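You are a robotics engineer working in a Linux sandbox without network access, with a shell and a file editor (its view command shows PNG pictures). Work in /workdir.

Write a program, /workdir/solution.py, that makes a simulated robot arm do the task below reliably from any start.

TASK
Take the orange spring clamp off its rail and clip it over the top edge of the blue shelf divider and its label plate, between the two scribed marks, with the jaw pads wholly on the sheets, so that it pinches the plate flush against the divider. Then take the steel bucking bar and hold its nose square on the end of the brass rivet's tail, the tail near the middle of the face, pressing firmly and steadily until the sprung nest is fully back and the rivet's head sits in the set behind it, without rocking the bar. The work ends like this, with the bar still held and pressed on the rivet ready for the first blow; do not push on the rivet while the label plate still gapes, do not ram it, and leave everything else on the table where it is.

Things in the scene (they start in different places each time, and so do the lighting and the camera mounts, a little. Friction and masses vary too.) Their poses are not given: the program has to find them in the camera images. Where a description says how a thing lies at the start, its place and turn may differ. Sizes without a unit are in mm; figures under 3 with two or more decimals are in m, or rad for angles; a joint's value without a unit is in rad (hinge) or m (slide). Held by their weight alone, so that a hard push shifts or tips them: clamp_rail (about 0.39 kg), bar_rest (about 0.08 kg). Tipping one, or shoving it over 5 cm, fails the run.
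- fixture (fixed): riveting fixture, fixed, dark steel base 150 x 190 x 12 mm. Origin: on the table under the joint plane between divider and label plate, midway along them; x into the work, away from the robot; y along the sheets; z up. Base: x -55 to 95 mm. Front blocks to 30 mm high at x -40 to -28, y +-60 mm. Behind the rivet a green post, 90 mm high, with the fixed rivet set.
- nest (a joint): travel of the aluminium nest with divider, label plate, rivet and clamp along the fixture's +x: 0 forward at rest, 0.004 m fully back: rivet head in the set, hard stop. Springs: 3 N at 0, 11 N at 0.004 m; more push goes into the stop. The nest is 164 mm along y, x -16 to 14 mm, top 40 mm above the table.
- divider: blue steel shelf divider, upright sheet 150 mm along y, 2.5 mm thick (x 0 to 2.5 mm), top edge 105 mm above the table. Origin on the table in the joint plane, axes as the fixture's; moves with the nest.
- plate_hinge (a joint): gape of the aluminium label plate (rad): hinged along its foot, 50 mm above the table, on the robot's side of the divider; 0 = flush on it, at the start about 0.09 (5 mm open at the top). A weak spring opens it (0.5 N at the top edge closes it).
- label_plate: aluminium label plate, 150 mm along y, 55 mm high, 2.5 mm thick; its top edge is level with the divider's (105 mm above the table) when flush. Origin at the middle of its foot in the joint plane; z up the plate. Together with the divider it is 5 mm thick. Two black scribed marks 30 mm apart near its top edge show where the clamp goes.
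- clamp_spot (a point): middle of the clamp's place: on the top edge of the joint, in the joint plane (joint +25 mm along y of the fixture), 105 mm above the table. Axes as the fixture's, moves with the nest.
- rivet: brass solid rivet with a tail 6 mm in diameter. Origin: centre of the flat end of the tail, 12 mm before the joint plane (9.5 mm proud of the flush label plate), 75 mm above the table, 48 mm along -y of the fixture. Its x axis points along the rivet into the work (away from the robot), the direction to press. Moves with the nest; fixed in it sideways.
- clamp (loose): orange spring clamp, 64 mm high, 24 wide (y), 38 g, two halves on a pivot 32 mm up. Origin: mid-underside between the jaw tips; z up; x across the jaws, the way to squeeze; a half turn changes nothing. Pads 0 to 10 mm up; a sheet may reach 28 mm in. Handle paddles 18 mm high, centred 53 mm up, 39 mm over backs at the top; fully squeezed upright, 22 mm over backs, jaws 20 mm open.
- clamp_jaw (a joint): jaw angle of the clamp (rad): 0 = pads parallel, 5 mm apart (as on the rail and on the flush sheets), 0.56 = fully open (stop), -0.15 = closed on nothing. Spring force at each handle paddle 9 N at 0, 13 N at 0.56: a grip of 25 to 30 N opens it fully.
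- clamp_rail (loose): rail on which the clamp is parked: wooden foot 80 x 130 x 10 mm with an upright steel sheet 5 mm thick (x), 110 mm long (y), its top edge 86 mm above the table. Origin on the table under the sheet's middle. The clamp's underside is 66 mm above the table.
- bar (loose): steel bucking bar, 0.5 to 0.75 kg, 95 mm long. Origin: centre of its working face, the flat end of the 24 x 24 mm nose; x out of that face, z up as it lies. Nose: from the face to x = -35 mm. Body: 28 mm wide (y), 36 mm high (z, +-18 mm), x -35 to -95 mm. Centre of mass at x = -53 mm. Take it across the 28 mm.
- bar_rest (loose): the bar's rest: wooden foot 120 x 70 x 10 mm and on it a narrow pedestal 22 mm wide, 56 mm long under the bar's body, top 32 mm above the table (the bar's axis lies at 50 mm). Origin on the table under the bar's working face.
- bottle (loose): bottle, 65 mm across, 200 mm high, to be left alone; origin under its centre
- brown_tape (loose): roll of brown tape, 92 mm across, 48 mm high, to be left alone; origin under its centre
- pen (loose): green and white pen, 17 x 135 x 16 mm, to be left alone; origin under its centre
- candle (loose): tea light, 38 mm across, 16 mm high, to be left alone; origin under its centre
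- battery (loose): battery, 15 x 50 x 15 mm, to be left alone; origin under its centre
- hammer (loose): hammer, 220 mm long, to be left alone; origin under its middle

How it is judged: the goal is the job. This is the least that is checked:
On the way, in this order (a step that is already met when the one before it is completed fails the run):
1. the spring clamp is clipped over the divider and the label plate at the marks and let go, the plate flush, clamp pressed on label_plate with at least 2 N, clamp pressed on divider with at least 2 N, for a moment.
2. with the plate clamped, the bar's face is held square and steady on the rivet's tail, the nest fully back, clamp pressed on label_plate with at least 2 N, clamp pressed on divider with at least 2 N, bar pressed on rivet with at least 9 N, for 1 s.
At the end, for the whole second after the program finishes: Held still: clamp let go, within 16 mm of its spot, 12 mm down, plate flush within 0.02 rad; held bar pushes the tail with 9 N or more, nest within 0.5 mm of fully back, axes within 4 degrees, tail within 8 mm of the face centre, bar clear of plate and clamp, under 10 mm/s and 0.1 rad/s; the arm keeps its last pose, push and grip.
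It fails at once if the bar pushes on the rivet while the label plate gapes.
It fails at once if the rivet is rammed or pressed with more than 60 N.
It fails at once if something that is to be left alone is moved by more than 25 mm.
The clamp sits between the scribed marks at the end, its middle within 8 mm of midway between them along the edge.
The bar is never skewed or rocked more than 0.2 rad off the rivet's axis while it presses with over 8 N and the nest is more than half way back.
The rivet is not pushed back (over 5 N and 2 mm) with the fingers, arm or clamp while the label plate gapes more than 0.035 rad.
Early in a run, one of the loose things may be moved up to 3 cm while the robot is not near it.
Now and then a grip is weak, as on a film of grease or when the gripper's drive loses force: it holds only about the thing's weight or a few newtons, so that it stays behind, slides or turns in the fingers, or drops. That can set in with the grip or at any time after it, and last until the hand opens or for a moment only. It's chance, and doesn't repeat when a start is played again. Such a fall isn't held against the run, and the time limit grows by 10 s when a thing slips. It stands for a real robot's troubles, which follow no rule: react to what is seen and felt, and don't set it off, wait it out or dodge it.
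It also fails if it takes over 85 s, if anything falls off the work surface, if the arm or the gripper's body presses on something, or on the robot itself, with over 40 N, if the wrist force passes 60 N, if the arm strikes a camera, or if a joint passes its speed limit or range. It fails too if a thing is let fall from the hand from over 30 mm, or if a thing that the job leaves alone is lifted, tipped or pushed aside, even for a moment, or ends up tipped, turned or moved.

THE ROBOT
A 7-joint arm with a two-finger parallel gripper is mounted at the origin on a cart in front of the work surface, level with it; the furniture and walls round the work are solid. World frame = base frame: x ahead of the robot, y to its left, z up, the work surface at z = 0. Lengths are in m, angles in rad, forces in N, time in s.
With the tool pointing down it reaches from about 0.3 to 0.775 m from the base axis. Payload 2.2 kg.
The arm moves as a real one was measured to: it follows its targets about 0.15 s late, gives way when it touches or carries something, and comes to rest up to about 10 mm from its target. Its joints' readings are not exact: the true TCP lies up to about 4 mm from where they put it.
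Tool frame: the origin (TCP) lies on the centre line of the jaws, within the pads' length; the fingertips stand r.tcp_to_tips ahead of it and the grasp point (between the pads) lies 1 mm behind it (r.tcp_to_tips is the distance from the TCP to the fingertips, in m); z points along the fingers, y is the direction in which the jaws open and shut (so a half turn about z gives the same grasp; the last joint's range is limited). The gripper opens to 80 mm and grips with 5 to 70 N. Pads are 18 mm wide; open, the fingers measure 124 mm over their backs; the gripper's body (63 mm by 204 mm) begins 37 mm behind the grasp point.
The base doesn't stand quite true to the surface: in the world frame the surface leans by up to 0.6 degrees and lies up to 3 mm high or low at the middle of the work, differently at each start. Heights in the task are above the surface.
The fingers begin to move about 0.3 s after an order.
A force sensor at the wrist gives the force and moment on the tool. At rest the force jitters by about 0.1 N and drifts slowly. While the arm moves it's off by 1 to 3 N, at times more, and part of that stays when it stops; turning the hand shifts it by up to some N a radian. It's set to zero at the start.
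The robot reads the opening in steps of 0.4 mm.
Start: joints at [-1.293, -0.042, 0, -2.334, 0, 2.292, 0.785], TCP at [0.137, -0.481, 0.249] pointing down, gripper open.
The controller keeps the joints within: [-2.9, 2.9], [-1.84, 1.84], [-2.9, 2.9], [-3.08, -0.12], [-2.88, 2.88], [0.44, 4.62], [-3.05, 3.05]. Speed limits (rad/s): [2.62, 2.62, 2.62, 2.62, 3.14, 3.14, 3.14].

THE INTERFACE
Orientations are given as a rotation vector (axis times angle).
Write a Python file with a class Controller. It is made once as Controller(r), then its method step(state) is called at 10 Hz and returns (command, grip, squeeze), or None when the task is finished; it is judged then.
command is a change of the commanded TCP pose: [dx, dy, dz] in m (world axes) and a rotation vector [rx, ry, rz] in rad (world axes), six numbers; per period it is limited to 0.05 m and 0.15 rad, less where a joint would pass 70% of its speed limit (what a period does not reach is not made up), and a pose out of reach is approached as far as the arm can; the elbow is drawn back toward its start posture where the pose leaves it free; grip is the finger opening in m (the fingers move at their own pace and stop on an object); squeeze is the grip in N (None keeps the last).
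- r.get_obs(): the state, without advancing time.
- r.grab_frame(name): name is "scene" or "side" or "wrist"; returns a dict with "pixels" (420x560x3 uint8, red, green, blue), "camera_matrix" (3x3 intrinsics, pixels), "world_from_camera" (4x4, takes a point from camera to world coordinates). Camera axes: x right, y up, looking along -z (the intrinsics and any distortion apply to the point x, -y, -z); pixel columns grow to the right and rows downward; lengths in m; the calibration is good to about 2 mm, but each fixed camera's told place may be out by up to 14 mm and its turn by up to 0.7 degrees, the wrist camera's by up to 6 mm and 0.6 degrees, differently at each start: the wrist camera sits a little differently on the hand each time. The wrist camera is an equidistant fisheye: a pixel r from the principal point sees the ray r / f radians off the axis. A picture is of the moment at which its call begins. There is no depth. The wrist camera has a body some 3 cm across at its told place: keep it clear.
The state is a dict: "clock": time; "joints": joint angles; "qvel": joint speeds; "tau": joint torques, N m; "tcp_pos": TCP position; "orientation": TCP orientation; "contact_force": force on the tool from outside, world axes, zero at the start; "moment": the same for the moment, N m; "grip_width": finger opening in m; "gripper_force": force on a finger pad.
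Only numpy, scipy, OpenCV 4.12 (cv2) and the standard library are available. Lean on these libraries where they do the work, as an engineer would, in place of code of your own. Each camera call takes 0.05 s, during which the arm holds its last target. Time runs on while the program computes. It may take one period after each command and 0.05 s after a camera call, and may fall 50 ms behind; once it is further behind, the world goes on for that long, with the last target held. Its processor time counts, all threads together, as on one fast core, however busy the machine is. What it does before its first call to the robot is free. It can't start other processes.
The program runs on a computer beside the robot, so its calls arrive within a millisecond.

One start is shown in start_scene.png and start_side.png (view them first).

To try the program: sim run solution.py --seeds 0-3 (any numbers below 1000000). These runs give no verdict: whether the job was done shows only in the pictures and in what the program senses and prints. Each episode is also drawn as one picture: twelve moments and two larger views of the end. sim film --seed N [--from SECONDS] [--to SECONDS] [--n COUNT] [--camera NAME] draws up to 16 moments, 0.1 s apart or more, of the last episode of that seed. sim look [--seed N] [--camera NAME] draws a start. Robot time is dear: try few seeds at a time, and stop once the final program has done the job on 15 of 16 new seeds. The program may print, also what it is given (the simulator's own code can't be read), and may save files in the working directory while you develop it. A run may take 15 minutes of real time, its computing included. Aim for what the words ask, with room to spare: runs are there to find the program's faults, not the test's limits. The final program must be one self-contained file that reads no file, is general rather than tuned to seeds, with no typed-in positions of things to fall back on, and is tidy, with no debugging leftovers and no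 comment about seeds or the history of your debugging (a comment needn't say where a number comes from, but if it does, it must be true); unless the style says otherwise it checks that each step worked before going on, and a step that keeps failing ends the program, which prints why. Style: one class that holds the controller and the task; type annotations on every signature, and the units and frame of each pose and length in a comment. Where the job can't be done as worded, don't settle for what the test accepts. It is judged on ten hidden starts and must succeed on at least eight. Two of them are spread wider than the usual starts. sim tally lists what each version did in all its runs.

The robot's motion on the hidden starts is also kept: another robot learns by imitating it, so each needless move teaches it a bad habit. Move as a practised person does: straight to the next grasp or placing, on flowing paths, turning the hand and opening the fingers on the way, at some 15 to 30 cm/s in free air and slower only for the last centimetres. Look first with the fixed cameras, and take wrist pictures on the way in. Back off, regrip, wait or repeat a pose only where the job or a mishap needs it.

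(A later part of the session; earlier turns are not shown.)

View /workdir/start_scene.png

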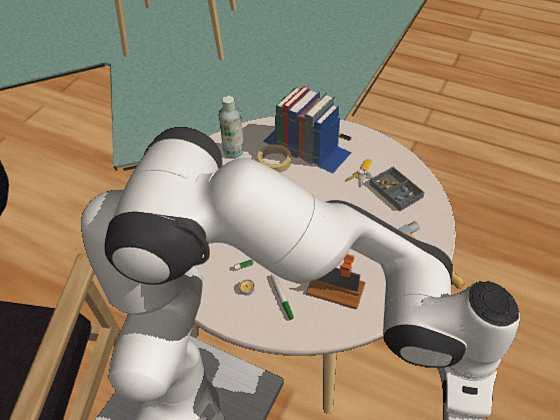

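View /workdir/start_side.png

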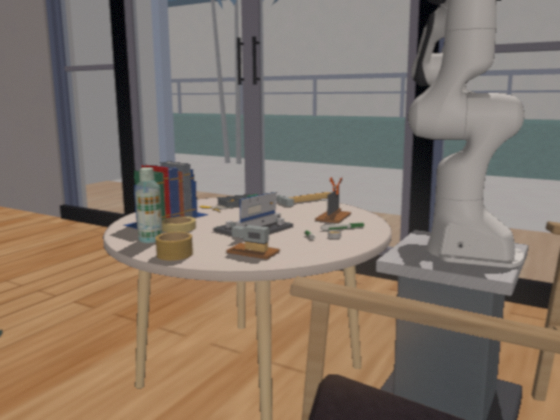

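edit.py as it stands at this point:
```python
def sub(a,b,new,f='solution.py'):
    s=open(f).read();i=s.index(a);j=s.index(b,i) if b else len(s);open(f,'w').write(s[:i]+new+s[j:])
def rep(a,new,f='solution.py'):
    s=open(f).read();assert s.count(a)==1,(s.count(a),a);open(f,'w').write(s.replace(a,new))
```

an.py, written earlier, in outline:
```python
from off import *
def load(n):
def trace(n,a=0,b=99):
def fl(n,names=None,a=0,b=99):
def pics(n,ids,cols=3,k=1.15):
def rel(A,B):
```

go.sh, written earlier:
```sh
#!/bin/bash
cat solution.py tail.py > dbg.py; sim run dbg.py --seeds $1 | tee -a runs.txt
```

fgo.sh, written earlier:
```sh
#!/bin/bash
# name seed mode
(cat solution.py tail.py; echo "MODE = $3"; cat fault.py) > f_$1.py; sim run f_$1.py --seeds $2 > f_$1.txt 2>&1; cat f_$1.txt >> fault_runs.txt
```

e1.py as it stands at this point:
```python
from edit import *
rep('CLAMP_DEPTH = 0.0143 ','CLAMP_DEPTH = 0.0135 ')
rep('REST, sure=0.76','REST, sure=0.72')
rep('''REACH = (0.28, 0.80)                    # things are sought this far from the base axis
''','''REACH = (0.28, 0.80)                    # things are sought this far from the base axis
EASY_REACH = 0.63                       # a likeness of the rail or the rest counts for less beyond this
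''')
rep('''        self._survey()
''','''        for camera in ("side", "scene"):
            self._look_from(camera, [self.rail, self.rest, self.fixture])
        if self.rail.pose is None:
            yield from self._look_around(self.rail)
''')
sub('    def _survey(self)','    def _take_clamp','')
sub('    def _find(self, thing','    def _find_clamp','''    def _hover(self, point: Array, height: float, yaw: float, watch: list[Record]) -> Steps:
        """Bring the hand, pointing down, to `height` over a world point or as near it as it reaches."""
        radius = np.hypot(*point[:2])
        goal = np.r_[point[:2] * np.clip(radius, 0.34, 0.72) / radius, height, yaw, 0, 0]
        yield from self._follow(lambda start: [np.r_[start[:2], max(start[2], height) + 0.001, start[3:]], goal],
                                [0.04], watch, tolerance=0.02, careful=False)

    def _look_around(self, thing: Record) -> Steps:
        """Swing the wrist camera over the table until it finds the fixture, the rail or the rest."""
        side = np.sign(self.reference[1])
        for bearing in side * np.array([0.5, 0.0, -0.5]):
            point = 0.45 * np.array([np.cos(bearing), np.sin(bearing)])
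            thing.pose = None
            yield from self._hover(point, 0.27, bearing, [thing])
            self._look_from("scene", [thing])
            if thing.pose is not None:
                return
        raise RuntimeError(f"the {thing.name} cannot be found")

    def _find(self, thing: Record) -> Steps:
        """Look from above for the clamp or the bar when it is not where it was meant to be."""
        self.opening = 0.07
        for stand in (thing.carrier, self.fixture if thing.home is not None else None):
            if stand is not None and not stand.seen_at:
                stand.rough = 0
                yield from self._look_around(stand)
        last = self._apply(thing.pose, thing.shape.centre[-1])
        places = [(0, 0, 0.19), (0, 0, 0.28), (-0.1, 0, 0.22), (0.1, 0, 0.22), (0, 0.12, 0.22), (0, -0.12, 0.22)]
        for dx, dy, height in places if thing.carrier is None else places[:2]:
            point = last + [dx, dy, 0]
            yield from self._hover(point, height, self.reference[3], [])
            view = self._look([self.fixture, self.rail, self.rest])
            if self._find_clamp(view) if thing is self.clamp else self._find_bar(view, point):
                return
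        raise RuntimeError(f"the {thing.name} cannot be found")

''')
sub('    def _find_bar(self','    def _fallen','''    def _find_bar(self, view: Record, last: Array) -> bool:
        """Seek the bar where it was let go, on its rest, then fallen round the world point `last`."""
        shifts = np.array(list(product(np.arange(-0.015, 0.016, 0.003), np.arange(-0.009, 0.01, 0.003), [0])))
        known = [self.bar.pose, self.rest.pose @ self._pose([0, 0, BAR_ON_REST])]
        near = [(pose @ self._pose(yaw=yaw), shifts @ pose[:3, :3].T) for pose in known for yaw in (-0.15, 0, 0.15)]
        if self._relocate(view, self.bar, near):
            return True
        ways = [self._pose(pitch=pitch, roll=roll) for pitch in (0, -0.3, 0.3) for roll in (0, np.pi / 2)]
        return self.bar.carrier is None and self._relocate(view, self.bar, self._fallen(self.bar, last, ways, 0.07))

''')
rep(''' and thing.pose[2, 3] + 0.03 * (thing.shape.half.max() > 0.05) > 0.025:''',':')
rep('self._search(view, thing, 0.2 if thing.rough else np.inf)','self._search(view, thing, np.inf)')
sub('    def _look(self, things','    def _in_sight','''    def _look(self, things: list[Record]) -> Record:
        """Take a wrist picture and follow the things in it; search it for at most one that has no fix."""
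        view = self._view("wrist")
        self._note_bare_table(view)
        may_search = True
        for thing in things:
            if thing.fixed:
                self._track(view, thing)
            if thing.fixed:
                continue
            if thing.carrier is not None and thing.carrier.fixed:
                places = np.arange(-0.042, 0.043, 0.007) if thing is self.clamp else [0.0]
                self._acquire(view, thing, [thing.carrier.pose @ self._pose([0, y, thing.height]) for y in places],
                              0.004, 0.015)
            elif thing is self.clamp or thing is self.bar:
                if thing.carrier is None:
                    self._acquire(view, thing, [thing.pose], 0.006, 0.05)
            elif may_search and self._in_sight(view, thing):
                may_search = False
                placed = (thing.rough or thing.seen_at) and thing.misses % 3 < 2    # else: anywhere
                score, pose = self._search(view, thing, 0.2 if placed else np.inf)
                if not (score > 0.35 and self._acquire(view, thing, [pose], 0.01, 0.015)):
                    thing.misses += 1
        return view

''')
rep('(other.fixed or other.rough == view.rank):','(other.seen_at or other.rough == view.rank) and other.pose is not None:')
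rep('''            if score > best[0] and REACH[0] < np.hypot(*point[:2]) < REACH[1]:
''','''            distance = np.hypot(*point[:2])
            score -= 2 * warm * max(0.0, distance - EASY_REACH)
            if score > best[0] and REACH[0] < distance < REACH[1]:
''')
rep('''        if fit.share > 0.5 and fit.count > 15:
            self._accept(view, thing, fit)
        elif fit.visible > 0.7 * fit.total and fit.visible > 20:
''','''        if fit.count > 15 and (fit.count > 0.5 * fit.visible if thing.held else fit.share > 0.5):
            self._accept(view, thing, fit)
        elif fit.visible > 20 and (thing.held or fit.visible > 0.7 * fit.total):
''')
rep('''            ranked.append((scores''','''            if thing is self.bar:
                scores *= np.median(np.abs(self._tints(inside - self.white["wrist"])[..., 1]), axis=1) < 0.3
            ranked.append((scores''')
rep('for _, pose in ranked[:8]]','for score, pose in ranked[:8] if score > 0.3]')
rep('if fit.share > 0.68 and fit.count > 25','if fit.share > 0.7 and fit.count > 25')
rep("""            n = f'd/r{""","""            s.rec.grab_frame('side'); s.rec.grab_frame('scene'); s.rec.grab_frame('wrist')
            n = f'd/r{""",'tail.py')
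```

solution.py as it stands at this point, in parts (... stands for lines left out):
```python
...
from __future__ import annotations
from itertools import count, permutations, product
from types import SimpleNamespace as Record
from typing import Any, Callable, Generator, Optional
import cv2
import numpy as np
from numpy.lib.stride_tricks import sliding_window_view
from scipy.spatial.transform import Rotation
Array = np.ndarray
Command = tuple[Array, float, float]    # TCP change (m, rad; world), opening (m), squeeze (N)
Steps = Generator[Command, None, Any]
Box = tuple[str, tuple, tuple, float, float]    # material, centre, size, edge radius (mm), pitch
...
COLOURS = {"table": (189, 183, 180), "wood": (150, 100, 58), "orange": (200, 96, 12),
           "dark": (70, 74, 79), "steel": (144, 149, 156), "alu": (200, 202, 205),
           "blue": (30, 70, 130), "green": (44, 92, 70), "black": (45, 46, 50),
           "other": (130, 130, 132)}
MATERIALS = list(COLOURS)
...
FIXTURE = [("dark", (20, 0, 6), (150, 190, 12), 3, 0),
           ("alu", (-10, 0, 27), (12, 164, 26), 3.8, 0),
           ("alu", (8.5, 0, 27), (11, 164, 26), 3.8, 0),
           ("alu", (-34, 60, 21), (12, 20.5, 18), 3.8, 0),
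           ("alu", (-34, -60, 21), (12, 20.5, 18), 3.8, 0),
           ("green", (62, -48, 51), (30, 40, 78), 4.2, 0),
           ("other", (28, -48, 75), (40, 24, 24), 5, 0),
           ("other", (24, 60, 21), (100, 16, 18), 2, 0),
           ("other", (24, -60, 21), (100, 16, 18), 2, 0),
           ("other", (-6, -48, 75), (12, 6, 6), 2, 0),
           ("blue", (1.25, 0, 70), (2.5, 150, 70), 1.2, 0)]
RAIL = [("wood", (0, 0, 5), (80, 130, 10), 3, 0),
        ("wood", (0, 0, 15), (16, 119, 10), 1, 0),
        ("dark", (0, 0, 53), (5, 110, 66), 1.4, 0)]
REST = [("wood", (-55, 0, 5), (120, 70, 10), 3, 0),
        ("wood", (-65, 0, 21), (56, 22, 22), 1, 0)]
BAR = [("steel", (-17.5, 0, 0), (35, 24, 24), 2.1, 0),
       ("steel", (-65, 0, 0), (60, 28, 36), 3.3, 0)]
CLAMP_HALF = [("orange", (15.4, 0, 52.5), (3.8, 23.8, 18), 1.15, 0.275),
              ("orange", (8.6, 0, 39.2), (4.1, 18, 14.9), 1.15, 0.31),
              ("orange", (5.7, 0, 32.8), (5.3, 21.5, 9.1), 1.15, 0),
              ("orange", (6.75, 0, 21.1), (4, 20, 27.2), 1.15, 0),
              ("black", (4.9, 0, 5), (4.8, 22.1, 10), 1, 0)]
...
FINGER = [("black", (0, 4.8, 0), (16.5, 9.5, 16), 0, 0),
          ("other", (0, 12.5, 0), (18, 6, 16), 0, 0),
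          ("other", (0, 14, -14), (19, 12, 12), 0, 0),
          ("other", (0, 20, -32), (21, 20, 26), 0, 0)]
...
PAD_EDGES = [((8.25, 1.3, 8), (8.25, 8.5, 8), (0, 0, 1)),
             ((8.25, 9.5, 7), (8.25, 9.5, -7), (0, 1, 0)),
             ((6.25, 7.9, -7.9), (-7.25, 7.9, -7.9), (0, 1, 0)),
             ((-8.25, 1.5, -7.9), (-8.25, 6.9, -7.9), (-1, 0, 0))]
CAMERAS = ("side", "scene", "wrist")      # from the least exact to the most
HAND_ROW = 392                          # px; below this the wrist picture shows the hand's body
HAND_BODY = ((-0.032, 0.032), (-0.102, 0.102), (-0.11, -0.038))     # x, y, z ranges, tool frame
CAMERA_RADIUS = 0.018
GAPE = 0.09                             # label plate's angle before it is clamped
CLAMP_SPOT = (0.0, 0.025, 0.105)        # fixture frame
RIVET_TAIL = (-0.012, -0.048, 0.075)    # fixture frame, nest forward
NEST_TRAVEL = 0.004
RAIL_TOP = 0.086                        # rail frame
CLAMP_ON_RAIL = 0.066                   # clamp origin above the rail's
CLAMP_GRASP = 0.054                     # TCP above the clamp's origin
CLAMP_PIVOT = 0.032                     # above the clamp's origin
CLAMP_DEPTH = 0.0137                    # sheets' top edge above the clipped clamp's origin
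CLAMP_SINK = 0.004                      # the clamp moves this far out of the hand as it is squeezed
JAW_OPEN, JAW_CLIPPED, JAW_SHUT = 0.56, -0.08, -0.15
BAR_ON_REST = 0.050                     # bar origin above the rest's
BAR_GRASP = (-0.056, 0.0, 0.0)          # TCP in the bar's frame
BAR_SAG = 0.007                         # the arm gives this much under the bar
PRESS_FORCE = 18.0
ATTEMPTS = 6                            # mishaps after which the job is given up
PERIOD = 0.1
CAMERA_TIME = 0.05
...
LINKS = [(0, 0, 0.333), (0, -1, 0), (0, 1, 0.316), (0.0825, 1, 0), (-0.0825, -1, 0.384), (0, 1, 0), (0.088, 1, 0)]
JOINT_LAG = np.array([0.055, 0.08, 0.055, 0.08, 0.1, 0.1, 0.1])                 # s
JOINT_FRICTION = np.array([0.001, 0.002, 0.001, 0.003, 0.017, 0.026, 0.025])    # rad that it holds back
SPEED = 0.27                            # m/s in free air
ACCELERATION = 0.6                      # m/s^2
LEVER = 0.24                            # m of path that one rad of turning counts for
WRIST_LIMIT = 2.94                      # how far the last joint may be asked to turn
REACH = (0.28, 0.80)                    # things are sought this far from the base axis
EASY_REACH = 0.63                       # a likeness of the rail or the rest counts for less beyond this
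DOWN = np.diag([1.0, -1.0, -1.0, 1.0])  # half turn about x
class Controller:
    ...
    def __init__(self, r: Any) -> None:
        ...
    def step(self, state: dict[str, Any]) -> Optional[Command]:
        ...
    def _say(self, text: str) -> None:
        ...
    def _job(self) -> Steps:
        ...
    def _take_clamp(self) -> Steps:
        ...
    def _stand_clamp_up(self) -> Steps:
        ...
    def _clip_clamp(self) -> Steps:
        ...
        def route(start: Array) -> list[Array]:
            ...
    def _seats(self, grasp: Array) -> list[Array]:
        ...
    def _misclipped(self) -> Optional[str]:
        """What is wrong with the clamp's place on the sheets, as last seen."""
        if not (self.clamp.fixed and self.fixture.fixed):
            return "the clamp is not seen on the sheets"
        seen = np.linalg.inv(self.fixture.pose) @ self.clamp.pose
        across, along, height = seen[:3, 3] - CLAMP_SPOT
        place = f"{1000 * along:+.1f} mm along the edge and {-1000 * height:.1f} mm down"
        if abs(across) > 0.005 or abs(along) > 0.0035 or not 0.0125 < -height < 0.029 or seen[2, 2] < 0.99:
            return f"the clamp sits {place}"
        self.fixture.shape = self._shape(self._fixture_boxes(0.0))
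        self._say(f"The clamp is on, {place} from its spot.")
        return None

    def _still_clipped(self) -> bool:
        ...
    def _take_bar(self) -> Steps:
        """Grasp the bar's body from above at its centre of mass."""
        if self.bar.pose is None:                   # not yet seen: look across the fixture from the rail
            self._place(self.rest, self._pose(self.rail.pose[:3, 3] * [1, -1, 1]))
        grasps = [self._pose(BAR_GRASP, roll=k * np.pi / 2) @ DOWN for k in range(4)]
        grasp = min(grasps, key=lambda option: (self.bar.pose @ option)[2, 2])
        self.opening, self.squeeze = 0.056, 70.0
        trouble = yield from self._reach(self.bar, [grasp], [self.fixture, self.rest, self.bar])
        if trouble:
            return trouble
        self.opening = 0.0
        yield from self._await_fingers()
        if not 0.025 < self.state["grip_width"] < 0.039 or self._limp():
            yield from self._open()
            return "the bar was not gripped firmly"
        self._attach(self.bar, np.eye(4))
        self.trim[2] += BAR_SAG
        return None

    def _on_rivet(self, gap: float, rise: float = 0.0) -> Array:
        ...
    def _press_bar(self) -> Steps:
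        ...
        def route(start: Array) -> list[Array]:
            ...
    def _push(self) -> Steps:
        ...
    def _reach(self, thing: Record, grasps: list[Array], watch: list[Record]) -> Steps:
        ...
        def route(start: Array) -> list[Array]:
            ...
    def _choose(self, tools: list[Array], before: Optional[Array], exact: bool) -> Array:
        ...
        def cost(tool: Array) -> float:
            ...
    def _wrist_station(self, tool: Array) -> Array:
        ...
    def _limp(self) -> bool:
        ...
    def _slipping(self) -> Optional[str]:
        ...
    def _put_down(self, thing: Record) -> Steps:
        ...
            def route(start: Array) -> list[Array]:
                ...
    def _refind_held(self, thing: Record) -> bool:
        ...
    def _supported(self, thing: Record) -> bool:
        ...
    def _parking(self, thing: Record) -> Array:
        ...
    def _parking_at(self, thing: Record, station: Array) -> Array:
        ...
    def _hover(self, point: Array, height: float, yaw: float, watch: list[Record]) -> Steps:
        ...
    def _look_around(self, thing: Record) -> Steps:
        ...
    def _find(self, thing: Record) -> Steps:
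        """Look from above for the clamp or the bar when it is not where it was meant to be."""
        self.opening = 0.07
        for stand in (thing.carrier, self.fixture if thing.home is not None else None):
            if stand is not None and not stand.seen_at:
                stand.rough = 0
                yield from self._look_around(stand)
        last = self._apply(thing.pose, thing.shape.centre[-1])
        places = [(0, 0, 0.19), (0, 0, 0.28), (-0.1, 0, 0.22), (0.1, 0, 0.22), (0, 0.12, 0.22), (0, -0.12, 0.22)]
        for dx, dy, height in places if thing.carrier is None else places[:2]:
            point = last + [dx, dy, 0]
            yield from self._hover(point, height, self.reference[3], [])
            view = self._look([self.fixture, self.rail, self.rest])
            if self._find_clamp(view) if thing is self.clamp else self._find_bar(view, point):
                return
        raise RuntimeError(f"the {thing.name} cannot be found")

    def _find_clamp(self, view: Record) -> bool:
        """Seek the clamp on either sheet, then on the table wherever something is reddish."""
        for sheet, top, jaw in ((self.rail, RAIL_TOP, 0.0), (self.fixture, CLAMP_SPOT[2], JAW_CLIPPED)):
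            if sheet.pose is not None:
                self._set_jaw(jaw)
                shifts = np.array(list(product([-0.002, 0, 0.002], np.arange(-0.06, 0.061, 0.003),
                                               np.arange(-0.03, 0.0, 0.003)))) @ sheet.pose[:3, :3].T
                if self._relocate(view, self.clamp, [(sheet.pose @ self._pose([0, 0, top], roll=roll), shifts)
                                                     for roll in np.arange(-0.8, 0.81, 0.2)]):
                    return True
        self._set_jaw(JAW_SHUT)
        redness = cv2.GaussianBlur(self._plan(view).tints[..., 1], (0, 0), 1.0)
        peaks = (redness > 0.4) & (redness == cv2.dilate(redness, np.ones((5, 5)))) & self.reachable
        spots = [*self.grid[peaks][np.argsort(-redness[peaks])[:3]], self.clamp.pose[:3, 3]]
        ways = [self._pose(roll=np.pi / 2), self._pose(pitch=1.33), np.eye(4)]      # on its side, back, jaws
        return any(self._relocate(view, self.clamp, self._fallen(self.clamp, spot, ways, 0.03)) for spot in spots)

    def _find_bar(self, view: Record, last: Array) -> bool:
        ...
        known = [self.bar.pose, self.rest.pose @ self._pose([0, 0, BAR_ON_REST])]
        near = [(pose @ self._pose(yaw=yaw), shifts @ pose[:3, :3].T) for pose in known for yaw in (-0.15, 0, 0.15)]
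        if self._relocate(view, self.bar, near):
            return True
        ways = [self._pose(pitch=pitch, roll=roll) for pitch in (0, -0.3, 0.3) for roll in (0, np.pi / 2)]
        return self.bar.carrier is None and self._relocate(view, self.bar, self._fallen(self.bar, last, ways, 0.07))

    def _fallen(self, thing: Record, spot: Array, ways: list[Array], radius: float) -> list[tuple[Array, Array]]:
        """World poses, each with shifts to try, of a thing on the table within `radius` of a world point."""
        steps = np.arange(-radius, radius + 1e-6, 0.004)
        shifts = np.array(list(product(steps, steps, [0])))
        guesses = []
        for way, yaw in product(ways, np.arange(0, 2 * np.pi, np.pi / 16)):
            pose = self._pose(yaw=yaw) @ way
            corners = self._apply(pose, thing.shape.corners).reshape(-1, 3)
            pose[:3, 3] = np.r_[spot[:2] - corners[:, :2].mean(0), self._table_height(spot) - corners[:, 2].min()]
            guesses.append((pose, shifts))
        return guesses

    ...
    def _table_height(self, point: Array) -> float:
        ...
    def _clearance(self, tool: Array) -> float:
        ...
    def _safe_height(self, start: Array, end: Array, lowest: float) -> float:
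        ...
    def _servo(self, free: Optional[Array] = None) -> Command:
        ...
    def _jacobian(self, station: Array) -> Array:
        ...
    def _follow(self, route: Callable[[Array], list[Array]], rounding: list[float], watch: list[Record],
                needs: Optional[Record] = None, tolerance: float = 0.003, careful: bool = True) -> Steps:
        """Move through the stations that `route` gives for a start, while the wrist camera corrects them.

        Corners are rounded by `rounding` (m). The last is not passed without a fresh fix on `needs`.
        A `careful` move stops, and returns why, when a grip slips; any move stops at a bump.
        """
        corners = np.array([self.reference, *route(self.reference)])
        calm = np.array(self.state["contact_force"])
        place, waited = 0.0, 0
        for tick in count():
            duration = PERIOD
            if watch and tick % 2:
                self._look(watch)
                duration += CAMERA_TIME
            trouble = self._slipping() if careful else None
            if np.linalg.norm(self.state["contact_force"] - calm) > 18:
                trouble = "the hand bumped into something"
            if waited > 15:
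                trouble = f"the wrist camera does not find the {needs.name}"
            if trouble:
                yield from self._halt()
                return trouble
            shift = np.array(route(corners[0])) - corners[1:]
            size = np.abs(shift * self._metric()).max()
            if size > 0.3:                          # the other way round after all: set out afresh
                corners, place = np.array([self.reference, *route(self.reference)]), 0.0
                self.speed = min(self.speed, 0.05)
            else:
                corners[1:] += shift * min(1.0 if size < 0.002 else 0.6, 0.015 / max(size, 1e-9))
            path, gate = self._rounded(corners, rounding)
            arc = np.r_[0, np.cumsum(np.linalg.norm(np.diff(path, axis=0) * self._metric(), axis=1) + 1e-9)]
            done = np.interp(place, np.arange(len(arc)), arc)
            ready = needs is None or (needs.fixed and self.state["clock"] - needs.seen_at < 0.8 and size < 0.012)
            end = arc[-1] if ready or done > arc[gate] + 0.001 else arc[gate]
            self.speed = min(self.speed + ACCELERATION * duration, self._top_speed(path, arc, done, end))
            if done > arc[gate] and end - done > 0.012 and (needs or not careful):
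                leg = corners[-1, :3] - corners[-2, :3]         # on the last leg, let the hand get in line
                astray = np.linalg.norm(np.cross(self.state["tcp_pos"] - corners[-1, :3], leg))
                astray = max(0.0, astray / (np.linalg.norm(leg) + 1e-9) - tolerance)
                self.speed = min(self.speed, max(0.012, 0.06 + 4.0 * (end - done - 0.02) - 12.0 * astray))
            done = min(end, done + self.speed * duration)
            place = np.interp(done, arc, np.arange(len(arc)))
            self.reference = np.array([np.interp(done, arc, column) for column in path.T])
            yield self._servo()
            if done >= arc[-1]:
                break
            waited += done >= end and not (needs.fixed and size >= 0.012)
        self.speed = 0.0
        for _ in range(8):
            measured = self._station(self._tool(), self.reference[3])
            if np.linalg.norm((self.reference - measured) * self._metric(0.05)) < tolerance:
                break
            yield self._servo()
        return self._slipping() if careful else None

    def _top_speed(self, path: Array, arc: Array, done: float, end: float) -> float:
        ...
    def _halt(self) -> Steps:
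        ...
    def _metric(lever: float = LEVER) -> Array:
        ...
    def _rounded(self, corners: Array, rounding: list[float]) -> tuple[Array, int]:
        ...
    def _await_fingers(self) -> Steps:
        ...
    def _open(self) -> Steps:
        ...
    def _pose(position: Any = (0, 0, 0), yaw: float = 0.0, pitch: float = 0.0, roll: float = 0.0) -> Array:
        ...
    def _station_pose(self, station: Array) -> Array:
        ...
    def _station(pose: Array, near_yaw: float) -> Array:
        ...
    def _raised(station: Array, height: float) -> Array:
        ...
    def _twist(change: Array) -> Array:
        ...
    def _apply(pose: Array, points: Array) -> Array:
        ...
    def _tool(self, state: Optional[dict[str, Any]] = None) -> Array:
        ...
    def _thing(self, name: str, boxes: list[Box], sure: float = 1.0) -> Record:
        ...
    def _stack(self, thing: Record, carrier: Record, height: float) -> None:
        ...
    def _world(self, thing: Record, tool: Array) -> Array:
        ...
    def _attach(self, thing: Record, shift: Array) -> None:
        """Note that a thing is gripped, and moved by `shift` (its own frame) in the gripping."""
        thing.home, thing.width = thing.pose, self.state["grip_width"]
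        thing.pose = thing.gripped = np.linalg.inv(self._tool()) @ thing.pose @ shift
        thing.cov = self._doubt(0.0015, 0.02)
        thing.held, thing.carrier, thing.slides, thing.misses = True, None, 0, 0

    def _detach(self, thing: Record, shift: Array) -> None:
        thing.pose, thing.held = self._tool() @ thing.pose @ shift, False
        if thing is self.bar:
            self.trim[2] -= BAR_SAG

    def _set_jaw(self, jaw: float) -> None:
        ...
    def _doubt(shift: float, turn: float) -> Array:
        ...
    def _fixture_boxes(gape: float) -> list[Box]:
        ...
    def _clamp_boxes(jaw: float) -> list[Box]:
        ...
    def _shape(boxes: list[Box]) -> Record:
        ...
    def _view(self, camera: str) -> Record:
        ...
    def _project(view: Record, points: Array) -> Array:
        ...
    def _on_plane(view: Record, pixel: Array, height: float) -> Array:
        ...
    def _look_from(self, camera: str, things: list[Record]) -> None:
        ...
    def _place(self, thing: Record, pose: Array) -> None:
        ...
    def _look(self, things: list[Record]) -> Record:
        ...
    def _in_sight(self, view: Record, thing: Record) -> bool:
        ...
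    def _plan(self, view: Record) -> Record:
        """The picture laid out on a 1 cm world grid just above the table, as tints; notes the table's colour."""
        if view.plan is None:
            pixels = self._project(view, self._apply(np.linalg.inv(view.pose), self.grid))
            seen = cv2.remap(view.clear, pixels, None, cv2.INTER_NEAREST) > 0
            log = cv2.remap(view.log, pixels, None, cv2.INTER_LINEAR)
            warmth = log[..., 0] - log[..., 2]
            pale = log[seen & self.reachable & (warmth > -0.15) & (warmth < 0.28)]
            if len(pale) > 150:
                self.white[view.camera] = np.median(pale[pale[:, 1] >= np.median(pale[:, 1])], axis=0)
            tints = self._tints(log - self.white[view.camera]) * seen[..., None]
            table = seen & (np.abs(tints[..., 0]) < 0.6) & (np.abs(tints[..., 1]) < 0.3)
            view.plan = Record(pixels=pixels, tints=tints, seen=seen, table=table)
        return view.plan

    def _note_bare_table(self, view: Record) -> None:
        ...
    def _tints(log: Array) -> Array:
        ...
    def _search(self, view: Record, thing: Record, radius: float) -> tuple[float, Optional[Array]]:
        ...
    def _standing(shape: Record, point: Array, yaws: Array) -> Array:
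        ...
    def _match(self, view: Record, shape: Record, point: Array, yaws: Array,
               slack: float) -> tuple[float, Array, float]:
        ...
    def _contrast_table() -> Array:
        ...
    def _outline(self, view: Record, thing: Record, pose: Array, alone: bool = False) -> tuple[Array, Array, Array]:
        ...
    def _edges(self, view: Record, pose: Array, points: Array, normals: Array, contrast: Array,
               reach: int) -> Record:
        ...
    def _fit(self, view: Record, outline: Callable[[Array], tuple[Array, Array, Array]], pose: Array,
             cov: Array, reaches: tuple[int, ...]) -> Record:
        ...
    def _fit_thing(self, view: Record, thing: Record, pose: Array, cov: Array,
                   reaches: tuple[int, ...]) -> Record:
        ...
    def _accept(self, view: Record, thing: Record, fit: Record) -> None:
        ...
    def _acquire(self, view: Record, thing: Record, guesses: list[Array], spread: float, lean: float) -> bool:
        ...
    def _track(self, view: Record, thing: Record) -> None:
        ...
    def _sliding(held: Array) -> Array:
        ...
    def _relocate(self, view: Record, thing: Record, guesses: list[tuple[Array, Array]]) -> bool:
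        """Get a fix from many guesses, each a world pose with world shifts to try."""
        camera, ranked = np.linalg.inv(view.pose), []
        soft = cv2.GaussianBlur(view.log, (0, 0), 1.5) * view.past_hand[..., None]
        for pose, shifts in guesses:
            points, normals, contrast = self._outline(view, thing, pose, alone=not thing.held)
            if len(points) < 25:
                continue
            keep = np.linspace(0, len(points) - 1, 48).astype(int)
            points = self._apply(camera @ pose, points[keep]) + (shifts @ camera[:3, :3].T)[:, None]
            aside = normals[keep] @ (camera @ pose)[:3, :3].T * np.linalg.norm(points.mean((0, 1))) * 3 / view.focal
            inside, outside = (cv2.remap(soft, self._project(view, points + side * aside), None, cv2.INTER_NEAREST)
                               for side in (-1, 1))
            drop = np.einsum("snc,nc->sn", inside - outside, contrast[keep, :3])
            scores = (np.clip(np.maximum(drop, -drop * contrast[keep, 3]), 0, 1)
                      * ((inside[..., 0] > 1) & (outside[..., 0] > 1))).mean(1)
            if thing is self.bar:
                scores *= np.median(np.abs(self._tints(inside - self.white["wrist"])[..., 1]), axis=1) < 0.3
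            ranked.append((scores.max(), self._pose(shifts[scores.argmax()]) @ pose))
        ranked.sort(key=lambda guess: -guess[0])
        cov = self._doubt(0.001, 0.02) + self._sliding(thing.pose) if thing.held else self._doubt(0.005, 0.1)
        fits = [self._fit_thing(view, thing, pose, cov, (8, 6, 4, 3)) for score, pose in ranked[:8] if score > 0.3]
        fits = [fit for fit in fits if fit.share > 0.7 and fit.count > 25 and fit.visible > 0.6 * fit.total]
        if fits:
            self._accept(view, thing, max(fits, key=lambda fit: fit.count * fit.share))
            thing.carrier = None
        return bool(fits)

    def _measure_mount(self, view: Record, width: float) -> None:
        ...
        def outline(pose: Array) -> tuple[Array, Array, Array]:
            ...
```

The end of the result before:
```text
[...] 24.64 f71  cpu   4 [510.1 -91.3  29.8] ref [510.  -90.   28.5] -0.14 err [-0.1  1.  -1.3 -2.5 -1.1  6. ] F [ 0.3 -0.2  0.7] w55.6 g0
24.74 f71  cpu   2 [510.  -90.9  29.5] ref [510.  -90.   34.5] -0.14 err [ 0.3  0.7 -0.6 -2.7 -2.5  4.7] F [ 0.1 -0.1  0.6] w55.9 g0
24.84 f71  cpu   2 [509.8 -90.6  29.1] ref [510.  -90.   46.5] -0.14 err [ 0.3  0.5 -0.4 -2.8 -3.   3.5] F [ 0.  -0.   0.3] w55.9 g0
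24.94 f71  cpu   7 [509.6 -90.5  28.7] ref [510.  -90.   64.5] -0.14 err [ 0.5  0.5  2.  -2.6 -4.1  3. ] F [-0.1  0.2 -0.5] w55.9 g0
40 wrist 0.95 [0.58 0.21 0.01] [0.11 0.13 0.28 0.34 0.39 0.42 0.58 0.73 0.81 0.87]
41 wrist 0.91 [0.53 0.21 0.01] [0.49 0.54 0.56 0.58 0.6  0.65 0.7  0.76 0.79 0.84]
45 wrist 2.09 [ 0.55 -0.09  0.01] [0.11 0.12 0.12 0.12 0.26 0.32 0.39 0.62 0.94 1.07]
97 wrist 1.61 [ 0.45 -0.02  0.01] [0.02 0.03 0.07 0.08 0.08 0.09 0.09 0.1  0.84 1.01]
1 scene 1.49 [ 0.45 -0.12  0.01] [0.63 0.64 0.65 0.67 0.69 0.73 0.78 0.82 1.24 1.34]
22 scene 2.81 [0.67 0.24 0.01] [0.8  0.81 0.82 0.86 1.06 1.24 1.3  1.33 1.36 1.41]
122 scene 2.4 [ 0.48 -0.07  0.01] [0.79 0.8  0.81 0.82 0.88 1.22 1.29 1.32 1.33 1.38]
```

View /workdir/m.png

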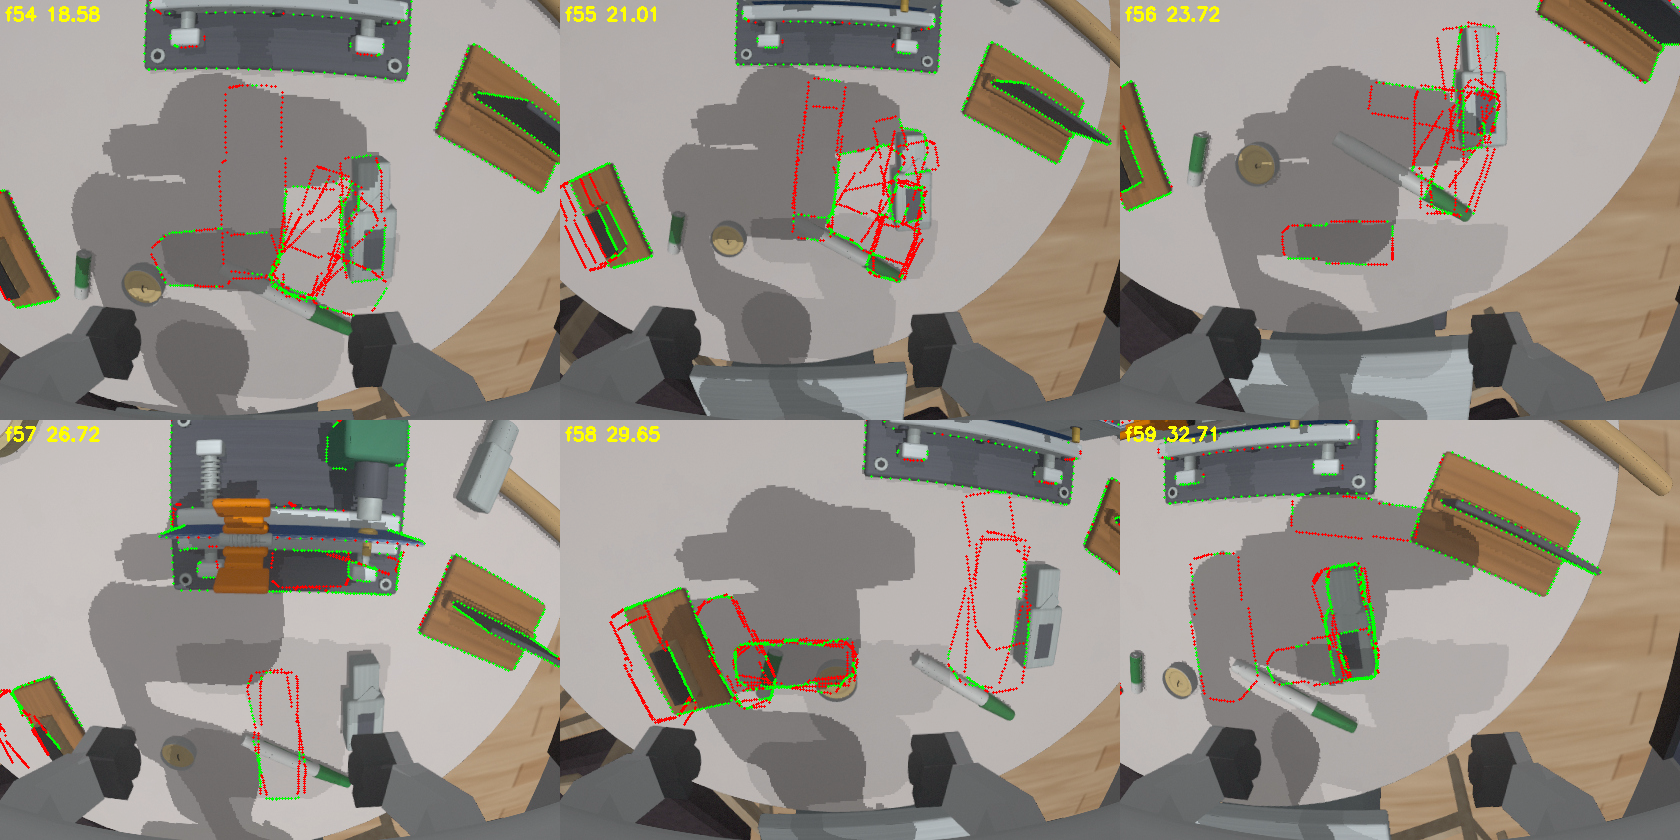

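```bash
cd /workdir && export OMP_NUM_THREADS=1; cat > e2.py <<'EOF'
from edit import *
rep('CLAMP_DEPTH = 0.0137 ','CLAMP_DEPTH = 0.0135 ')
rep('0.0125 < -height < 0.029','0.0122 < -height < 0.0165')
rep('''np.linalg.inv(self._tool()) @ thing.pose @ shift
        thing.cov''','''np.linalg.inv(self._station_pose(self.reference)) @ thing.pose @ shift
        thing.cov''')
rep('''            trouble = self._slipping() if careful else None
''','''            trouble = self._slipping() if careful or self.state["grip_width"] < 0.015 else None
''')
rep('''any move stops at a bump.''','''any move stops at a bump or a drop.''')
sub('        last = self._apply(thing.pose, thing.shape.centre[-1])','    def _find_clamp','''        last = self._apply(thing.pose, thing.shape.centre[-1])
        offsets = [(0, 0), (-0.1, 0), (0, 0.12), (0, -0.12), (0.1, 0)] if thing.carrier is None else [(0, 0)] * 2
        for tries, offset in enumerate(offsets):
            point = last + [*offset, 0]
            if tries == 1 and thing is self.clamp:
                point = [*self._spots(self._view("scene"), thing, last), point][0]
            yield from self._hover(point, 0.23 if tries else 0.19, self.reference[3], [])
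            view = self._look([self.fixture, self.rail, self.rest])
            if self._find_clamp(view, last) if thing is self.clamp else self._find_bar(view, last):
                return
        raise RuntimeError(f"the {thing.name} cannot be found")

''')
sub('    def _find_clamp','    def _fallen','''    def _find_clamp(self, view: Record, last: Array) -> bool:
        """Seek the clamp on either sheet, then fallen round the world point `last`."""
        for sheet, top, jaw in ((self.rail, RAIL_TOP, 0.0), (self.fixture, CLAMP_SPOT[2], JAW_CLIPPED)):
            if sheet.seen_at:
                self._set_jaw(jaw)
                shifts = np.array(list(product([-0.002, 0, 0.002], np.arange(-0.06, 0.061, 0.003),
                                               np.arange(-0.03, 0.0, 0.003)))) @ sheet.pose[:3, :3].T
                if self._relocate(view, self.clamp, [(sheet.pose @ self._pose([0, 0, top], roll=roll), shifts)
                                                     for roll in np.arange(-0.8, 0.81, 0.2)]):
                    return True
        self._set_jaw(JAW_SHUT)
        ways = [self._pose(roll=np.pi / 2), self._pose(pitch=1.35), np.eye(4)]      # on its side, back, jaws
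        return any(self._relocate(view, self.clamp, self._fallen(self.clamp, spot, ways))
                   for spot in [*self._spots(view, self.clamp, last), last])

    def _find_bar(self, view: Record, last: Array) -> bool:
        """Seek the bar where it was let go, on its rest, then fallen round the world point `last`."""
        shifts = np.array(list(product(np.arange(-0.015, 0.016, 0.003), np.arange(-0.009, 0.01, 0.003), [0])))
        known = [self.bar.pose, self.rest.pose @ self._pose([0, 0, BAR_ON_REST])]
        near = [(pose @ self._pose(yaw=yaw), shifts @ pose[:3, :3].T) for pose in known for yaw in (-0.15, 0, 0.15)]
        if self._relocate(view, self.bar, near):
            return True
        ways = [self._pose(pitch=pitch, roll=roll) for pitch in (0, -0.3, 0.3) for roll in (0, np.pi / 2)]
        return self.bar.carrier is None and any(self._relocate(view, self.bar, self._fallen(self.bar, spot, ways))
                                                for spot in [*self._spots(view, self.bar, last), last])

    def _spots(self, view: Record, thing: Record, last: Array) -> list[Array]:
        """The likeliest world points near `last` with the thing's hue: deep orange, or steel's faint blue."""
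        plan = self._plan(view)
        distance = np.linalg.norm(self.grid[..., :2] - last[:2], axis=2)
        if thing is self.clamp:
            like = np.maximum(plan.warmth - (1.0 if view.camera == "wrist" else 1.5), 0) * (distance < 0.3)
        else:
            like = np.clip(-plan.warmth, 0, 0.1) * plan.table * np.clip(2 - distance / 0.1, 0, 1)
            like *= np.linalg.norm(self.grid, axis=2) < EASY_REACH + 0.02
        like = cv2.GaussianBlur(like * self.reachable, (0, 0), 1.5)
        peaks = (like > 0.02) & (like == cv2.dilate(like, np.ones((7, 7))))
        return list(self.grid[peaks][np.argsort(-like[peaks])[:3]])

''')
rep('''ways: list[Array], radius: float) -> list[tuple[Array, Array]]:
        """World poses, each with shifts to try, of a thing on the table within `radius` of a world point."""
        steps = np.arange(-radius, radius + 1e-6, 0.004)
        shifts = np.array(list(product(steps, steps, [0])))
''','''ways: list[Array]) -> list[tuple[Array, Array]]:
        """World poses, each with shifts to try, of a thing lying near a world point, maybe on a stand's foot."""
        steps, lifts = np.arange(-0.032, 0.033, 0.004), {0.0}
        for stand in (self.fixture, self.rail, self.rest):
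            if stand.seen_at:
                local = self._apply(np.linalg.inv(stand.pose), spot) - stand.shape.centre[0]
                if np.all(np.abs(local[:2]) < stand.shape.half[0, :2] + 0.01):
                    lifts.add(2 * stand.shape.half[0, 2])
        shifts = np.array(list(product(steps, steps, lifts)))
''')
rep('''Record(pixels=pixels, tints=tints, seen=seen, table=table)''','''Record(pixels=pixels, tints=tints, seen=seen, table=table,
                               warmth=(log - self.white[view.camera]) @ [1, 0, -1] * seen)''')
rep('''                scores *= np.median(np.abs(self._tints(inside - self.white["wrist"])[..., 1]), axis=1) < 0.3
''','''                scores *= np.clip(0.6 - 5 * np.median((inside - self.white["wrist"]) @ [1, 0, -1], axis=1), 0, 1)
''')
rep('if thing is self.bar:\n                scores','if thing is self.bar:                   # steel is bluer than the table and the shadows on it\n                scores')
EOF
python e2.py; cat > t_find.py <<'EOF'
from an import *
def ctl(n,i):
    log,fr,fits=load(n);c=S.Controller(R());L=[x for x in log if x['nf']<=i][-1]
    c.state=L['st'];c.pads.pose=L['pads'];c.pads.cov=np.eye(6)*1e-9
    for t in c.things:
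        t.pose,t.fixed,t.held=L['th'][t.name];t.seen_at=1;t.carrier=None;t.cov=np.eye(6)*1e-6;t.seen_from=c._tool()
    c.robot.o,c.robot.f=fr[i][1:];return c,c._view(fr[i][0])
if __name__=='__main__':
  for n,ids,nm in((2425,range(54,60),'bar'),(2418,[40,41,45,71,91],'clamp')):
    for i in ids:
        c,v=ctl(n,i);t=getattr(c,nm);last=c._apply(t.pose,t.shape.centre[-1]);t0=time.time()
        sp=c._spots(v,t,last);ok=getattr(c,'_find_'+nm)(v,last);print(n,i,last.round(2),[s[:2].round(2).tolist() for s in sp],ok,desc(t.pose),round(time.time()-t0,1))
  c,v=ctl(2425,57);ways=[c._pose(pitch=p,roll=r) for p in (0,-.3,.3) for r in (0,np.pi/2)]
  sp=c._on_plane(v,np.array([488,45]),.02);print('hammer',sp,c._relocate(v,c.bar,c._fallen(c.bar,sp,ways)))
EOF
python t_find.py
```

```text
2425 54 [ 0.46 -0.07  0.09] [[0.57, -0.08], [0.42, -0.15], [0.37, -0.08]] True [ 483.011 -150.939   16.133    0.017   -0.001    1.716] 4.2
2425 55 [ 0.46 -0.07  0.09] [[0.57, -0.09], [0.42, -0.15], [0.38, -0.06]] True [ 483.459 -151.427   15.663    0.014    0.011    1.681] 4.5
2425 56 [ 0.46 -0.07  0.09] [[0.42, -0.15], [0.38, -0.06]] True [ 481.25  -151.316   11.26    -0.001    0.237    0.003] 1.7
2425 57 [ 0.46 -0.07  0.09] [[0.43, -0.15], [0.56, -0.11], [0.58, -0.02]] True [ 497.072 -145.258   40.836    0.07    -0.18     1.549] 1.5
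2425 58 [ 0.46 -0.07  0.09] [[0.43, -0.16], [0.57, -0.09], [0.38, -0.06]] True [ 485.862 -147.381   16.21    -0.004   -0.026   -0.091] 1.4
2425 59 [ 0.46 -0.07  0.09] [[0.57, -0.08], [0.43, -0.15], [0.37, -0.08]] True [ 481.451 -152.376   14.371    0.021   -0.008    1.552] 4.0
2418 40 [0.67 0.09 0.  ] [] False [660.472  90.404  -2.263  -0.178  -0.     -0.   ] 1.3
2418 41 [0.67 0.09 0.  ] [] False [660.472  90.404  -2.263  -0.178  -0.     -0.   ] 1.5
2418 45 [0.67 0.09 0.  ] [[0.54, -0.1]] True [589.168 -90.314   3.005  -3.137   1.283  -0.15 ] 1.3
2418 71 [ 0.47 -0.06  0.  ] [[0.48, -0.06]] True [479.971 -62.006  -2.88   -2.948  -0.003  -0.003] 1.1
2418 91 [ 0.48 -0.06 -0.  ] [[0.47, -0.05]] True [478.867 -60.238  -3.57    0.204  -0.001   0.016] 1.0
hammer [ 0.6525 -0.2666  0.02  ] True
```

```bash
cd /workdir && export OMP_NUM_THREADS=1; cat > e3.py <<'EOF'
from edit import *
rep('''        self._attach(self.bar, np.eye(4))
''','''        on_side = abs(self._tool()[:3, 1] @ self.bar.pose[:3, 2]) > 0.7       # as seen; the opening knows better
        self._attach(self.bar, self._pose(roll=np.pi / 2 * (on_side != (self.state["grip_width"] > 0.032))))
''')
rep('''            ranked.append((scores.max(), ''','''            ranked.append((scores.max() * favour(pose), ''')
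rep('''        camera, ranked = np.linalg.inv(view.pose), []
''','''        def favour(pose: Array) -> float:
            """Things mostly lie level."""
            return 1.15 if np.abs(pose[2, :3]).max() > 0.993 else 1.0

        camera, ranked = np.linalg.inv(view.pose), []
''')
rep('key=lambda fit: fit.count * fit.share))','key=lambda fit: fit.count * fit.share * favour(fit.pose)))')
EOF
python e3.py; python t_find.py | head -6
./fgo.sh a 16 "('bar','push','drop')" & ./fgo.sh b 17 "('bar','grip','grease')" & ./fgo.sh c 18 "('clamp',1,'drop')" & ./fgo.sh d 19 "('clamp',9,'drop')" & wait; cat f_[abcd].txt; sim tally | tail -5
```

```text
2425 54 [ 0.46 -0.07  0.09] [[0.57, -0.08], [0.42, -0.15], [0.37, -0.08]] True [ 483.011 -150.939   16.133    0.017   -0.001    1.716] 3.8
2425 55 [ 0.46 -0.07  0.09] [[0.57, -0.09], [0.42, -0.15], [0.38, -0.06]] True [ 483.459 -151.427   15.663    0.014    0.011    1.681] 3.3
2425 56 [ 0.46 -0.07  0.09] [[0.42, -0.15], [0.38, -0.06]] True [ 481.25  -151.316   11.26    -0.001    0.237    0.003] 1.1
2425 57 [ 0.46 -0.07  0.09] [[0.43, -0.15], [0.56, -0.11], [0.58, -0.02]] True [ 487.132 -151.193   16.562    0.026    0.008    1.686] 1.4
2425 58 [ 0.46 -0.07  0.09] [[0.43, -0.16], [0.57, -0.09], [0.38, -0.06]] True [ 485.862 -147.381   16.21    -0.004   -0.026   -0.091] 1.6
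2425 59 [ 0.46 -0.07  0.09] [[0.57, -0.08], [0.43, -0.15], [0.37, -0.08]] True [ 481.451 -152.376   14.371    0.021   -0.008    1.552] 3.7
seed 16: ran (84.87 s, 17.32 s of it while the program computed)
  peaks (forces smoothed over 0.04 s; joint_speed as a share of its limit): {'wrist_N': 33.27, 'joint_speed': 0.39}
  printed:
     10.7 s  The clamp is on, +0.4 mm along the edge and 14.8 mm down from its spot.
    FAULT ('bar', 'push', 'drop') 19.55
     21.5 s  Trying again: the bar slid in the fingers.
     27.6 s  Trying again: the wrist camera does not find the bar.
     35.5 s  Trying again: the hand bumped into something.
     59.4 s  The clamp is on, -0.1 mm along the edge and 13.1 mm down from its spot.
     64.1 s  Trying again: the wrist camera does not find the bar.
     72.6 s  Trying again: the wrist camera does not find the bar.
     82.7 s  Giving up: the bar cannot be found.
    log d/r21331_2620.pkl
seed 16 drawn, picture: /workdir/pics/film_28_16.png
1 run
seed 17: ran (58.64 s, 6.34 s of it while the program computed)
  peaks (forces smoothed over 0.04 s; joint_speed as a share of its limit): {'wrist_N': 34.47, 'joint_speed': 0.42}
  printed:
     12.4 s  The clamp is on, -0.1 mm along the edge and 13.4 mm down from its spot.
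    FAULT ('bar', 'grip', 'grease') 16.71
     22.4 s  Trying again: the bar slid in the fingers.
     27.3 s  Trying again: the hand bumped into something.
     42.4 s  The clamp is on, +0.2 mm along the edge and 12.8 mm down from its spot.
     45.6 s  Trying again: the wrist camera does not find the bar.
     57.0 s  The bar is on the rivet: 18 N, 4.8 mm back, 1.3 mm off centre, 1.2 degrees off square.
    log d/r21162_2629.pkl
seed 17 drawn, picture: /workdir/pics/film_30_17.png
1 run
seed 18: ran (35.33 s, 0.53 s of it while the program computed)
  peaks (forces smoothed over 0.04 s; joint_speed as a share of its limit): {'wrist_N': 18.23, 'joint_speed': 0.55}
  printed:
    FAULT ('clamp', 1, 'drop') 7.17
     10.1 s  Trying again: the grip on the clamp gave way.
     22.6 s  The clamp is on, +1.1 mm along the edge and 13.3 mm down from its spot.
     33.7 s  The bar is on the rivet: 18 N, 4.6 mm back, 1.0 mm off centre, 1.0 degrees off square.
    log d/r21155_2628.pkl
seed 18 drawn, picture: /workdir/pics/film_29_18.png
1 run
seed 19: ran (48.56 s, 1.11 s of it while the program computed)
  peaks (forces smoothed over 0.04 s; joint_speed as a share of its limit): {'wrist_N': 18.06, 'joint_speed': 0.59}
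  printed:
    FAULT ('clamp', 9, 'drop') 9.46
     12.4 s  Trying again: the grip on the clamp gave way.
     25.1 s  The clamp is on, +0.5 mm along the edge and 12.6 mm down from its spot.
     31.6 s  Trying again: the grip on the bar gave way.
     37.7 s  Trying again: the grip on the bar gave way.
     47.0 s  The bar is on the rivet: 18 N, 4.1 mm back, 1.3 mm off centre, 1.1 degrees off square.
    log d/r21262_2621.pkl
seed 19 drawn, picture: /workdir/pics/film_27_19.png
1 run
version 13, f_c.py: 1 runs, on seeds 18; peak wrist force 18 N, highest fall 90 mm, largest shift of a thing to be left alone 2 mm
version 14, f_b.py: 1 runs, on seeds 17; peak wrist force 34 N, highest fall 16 mm, largest shift of a thing to be left alone 2 mm
version 15, f_d.py: 1 runs, on seeds 19; peak wrist force 18 N, highest fall 111 mm, largest shift of a thing to be left alone 5 mm
version 16, f_a.py: 1 runs, on seeds 16; peak wrist force 33 N, highest fall 18 mm, largest shift of a thing to be left alone 3 mm
The program as it stands hasn't run.
```

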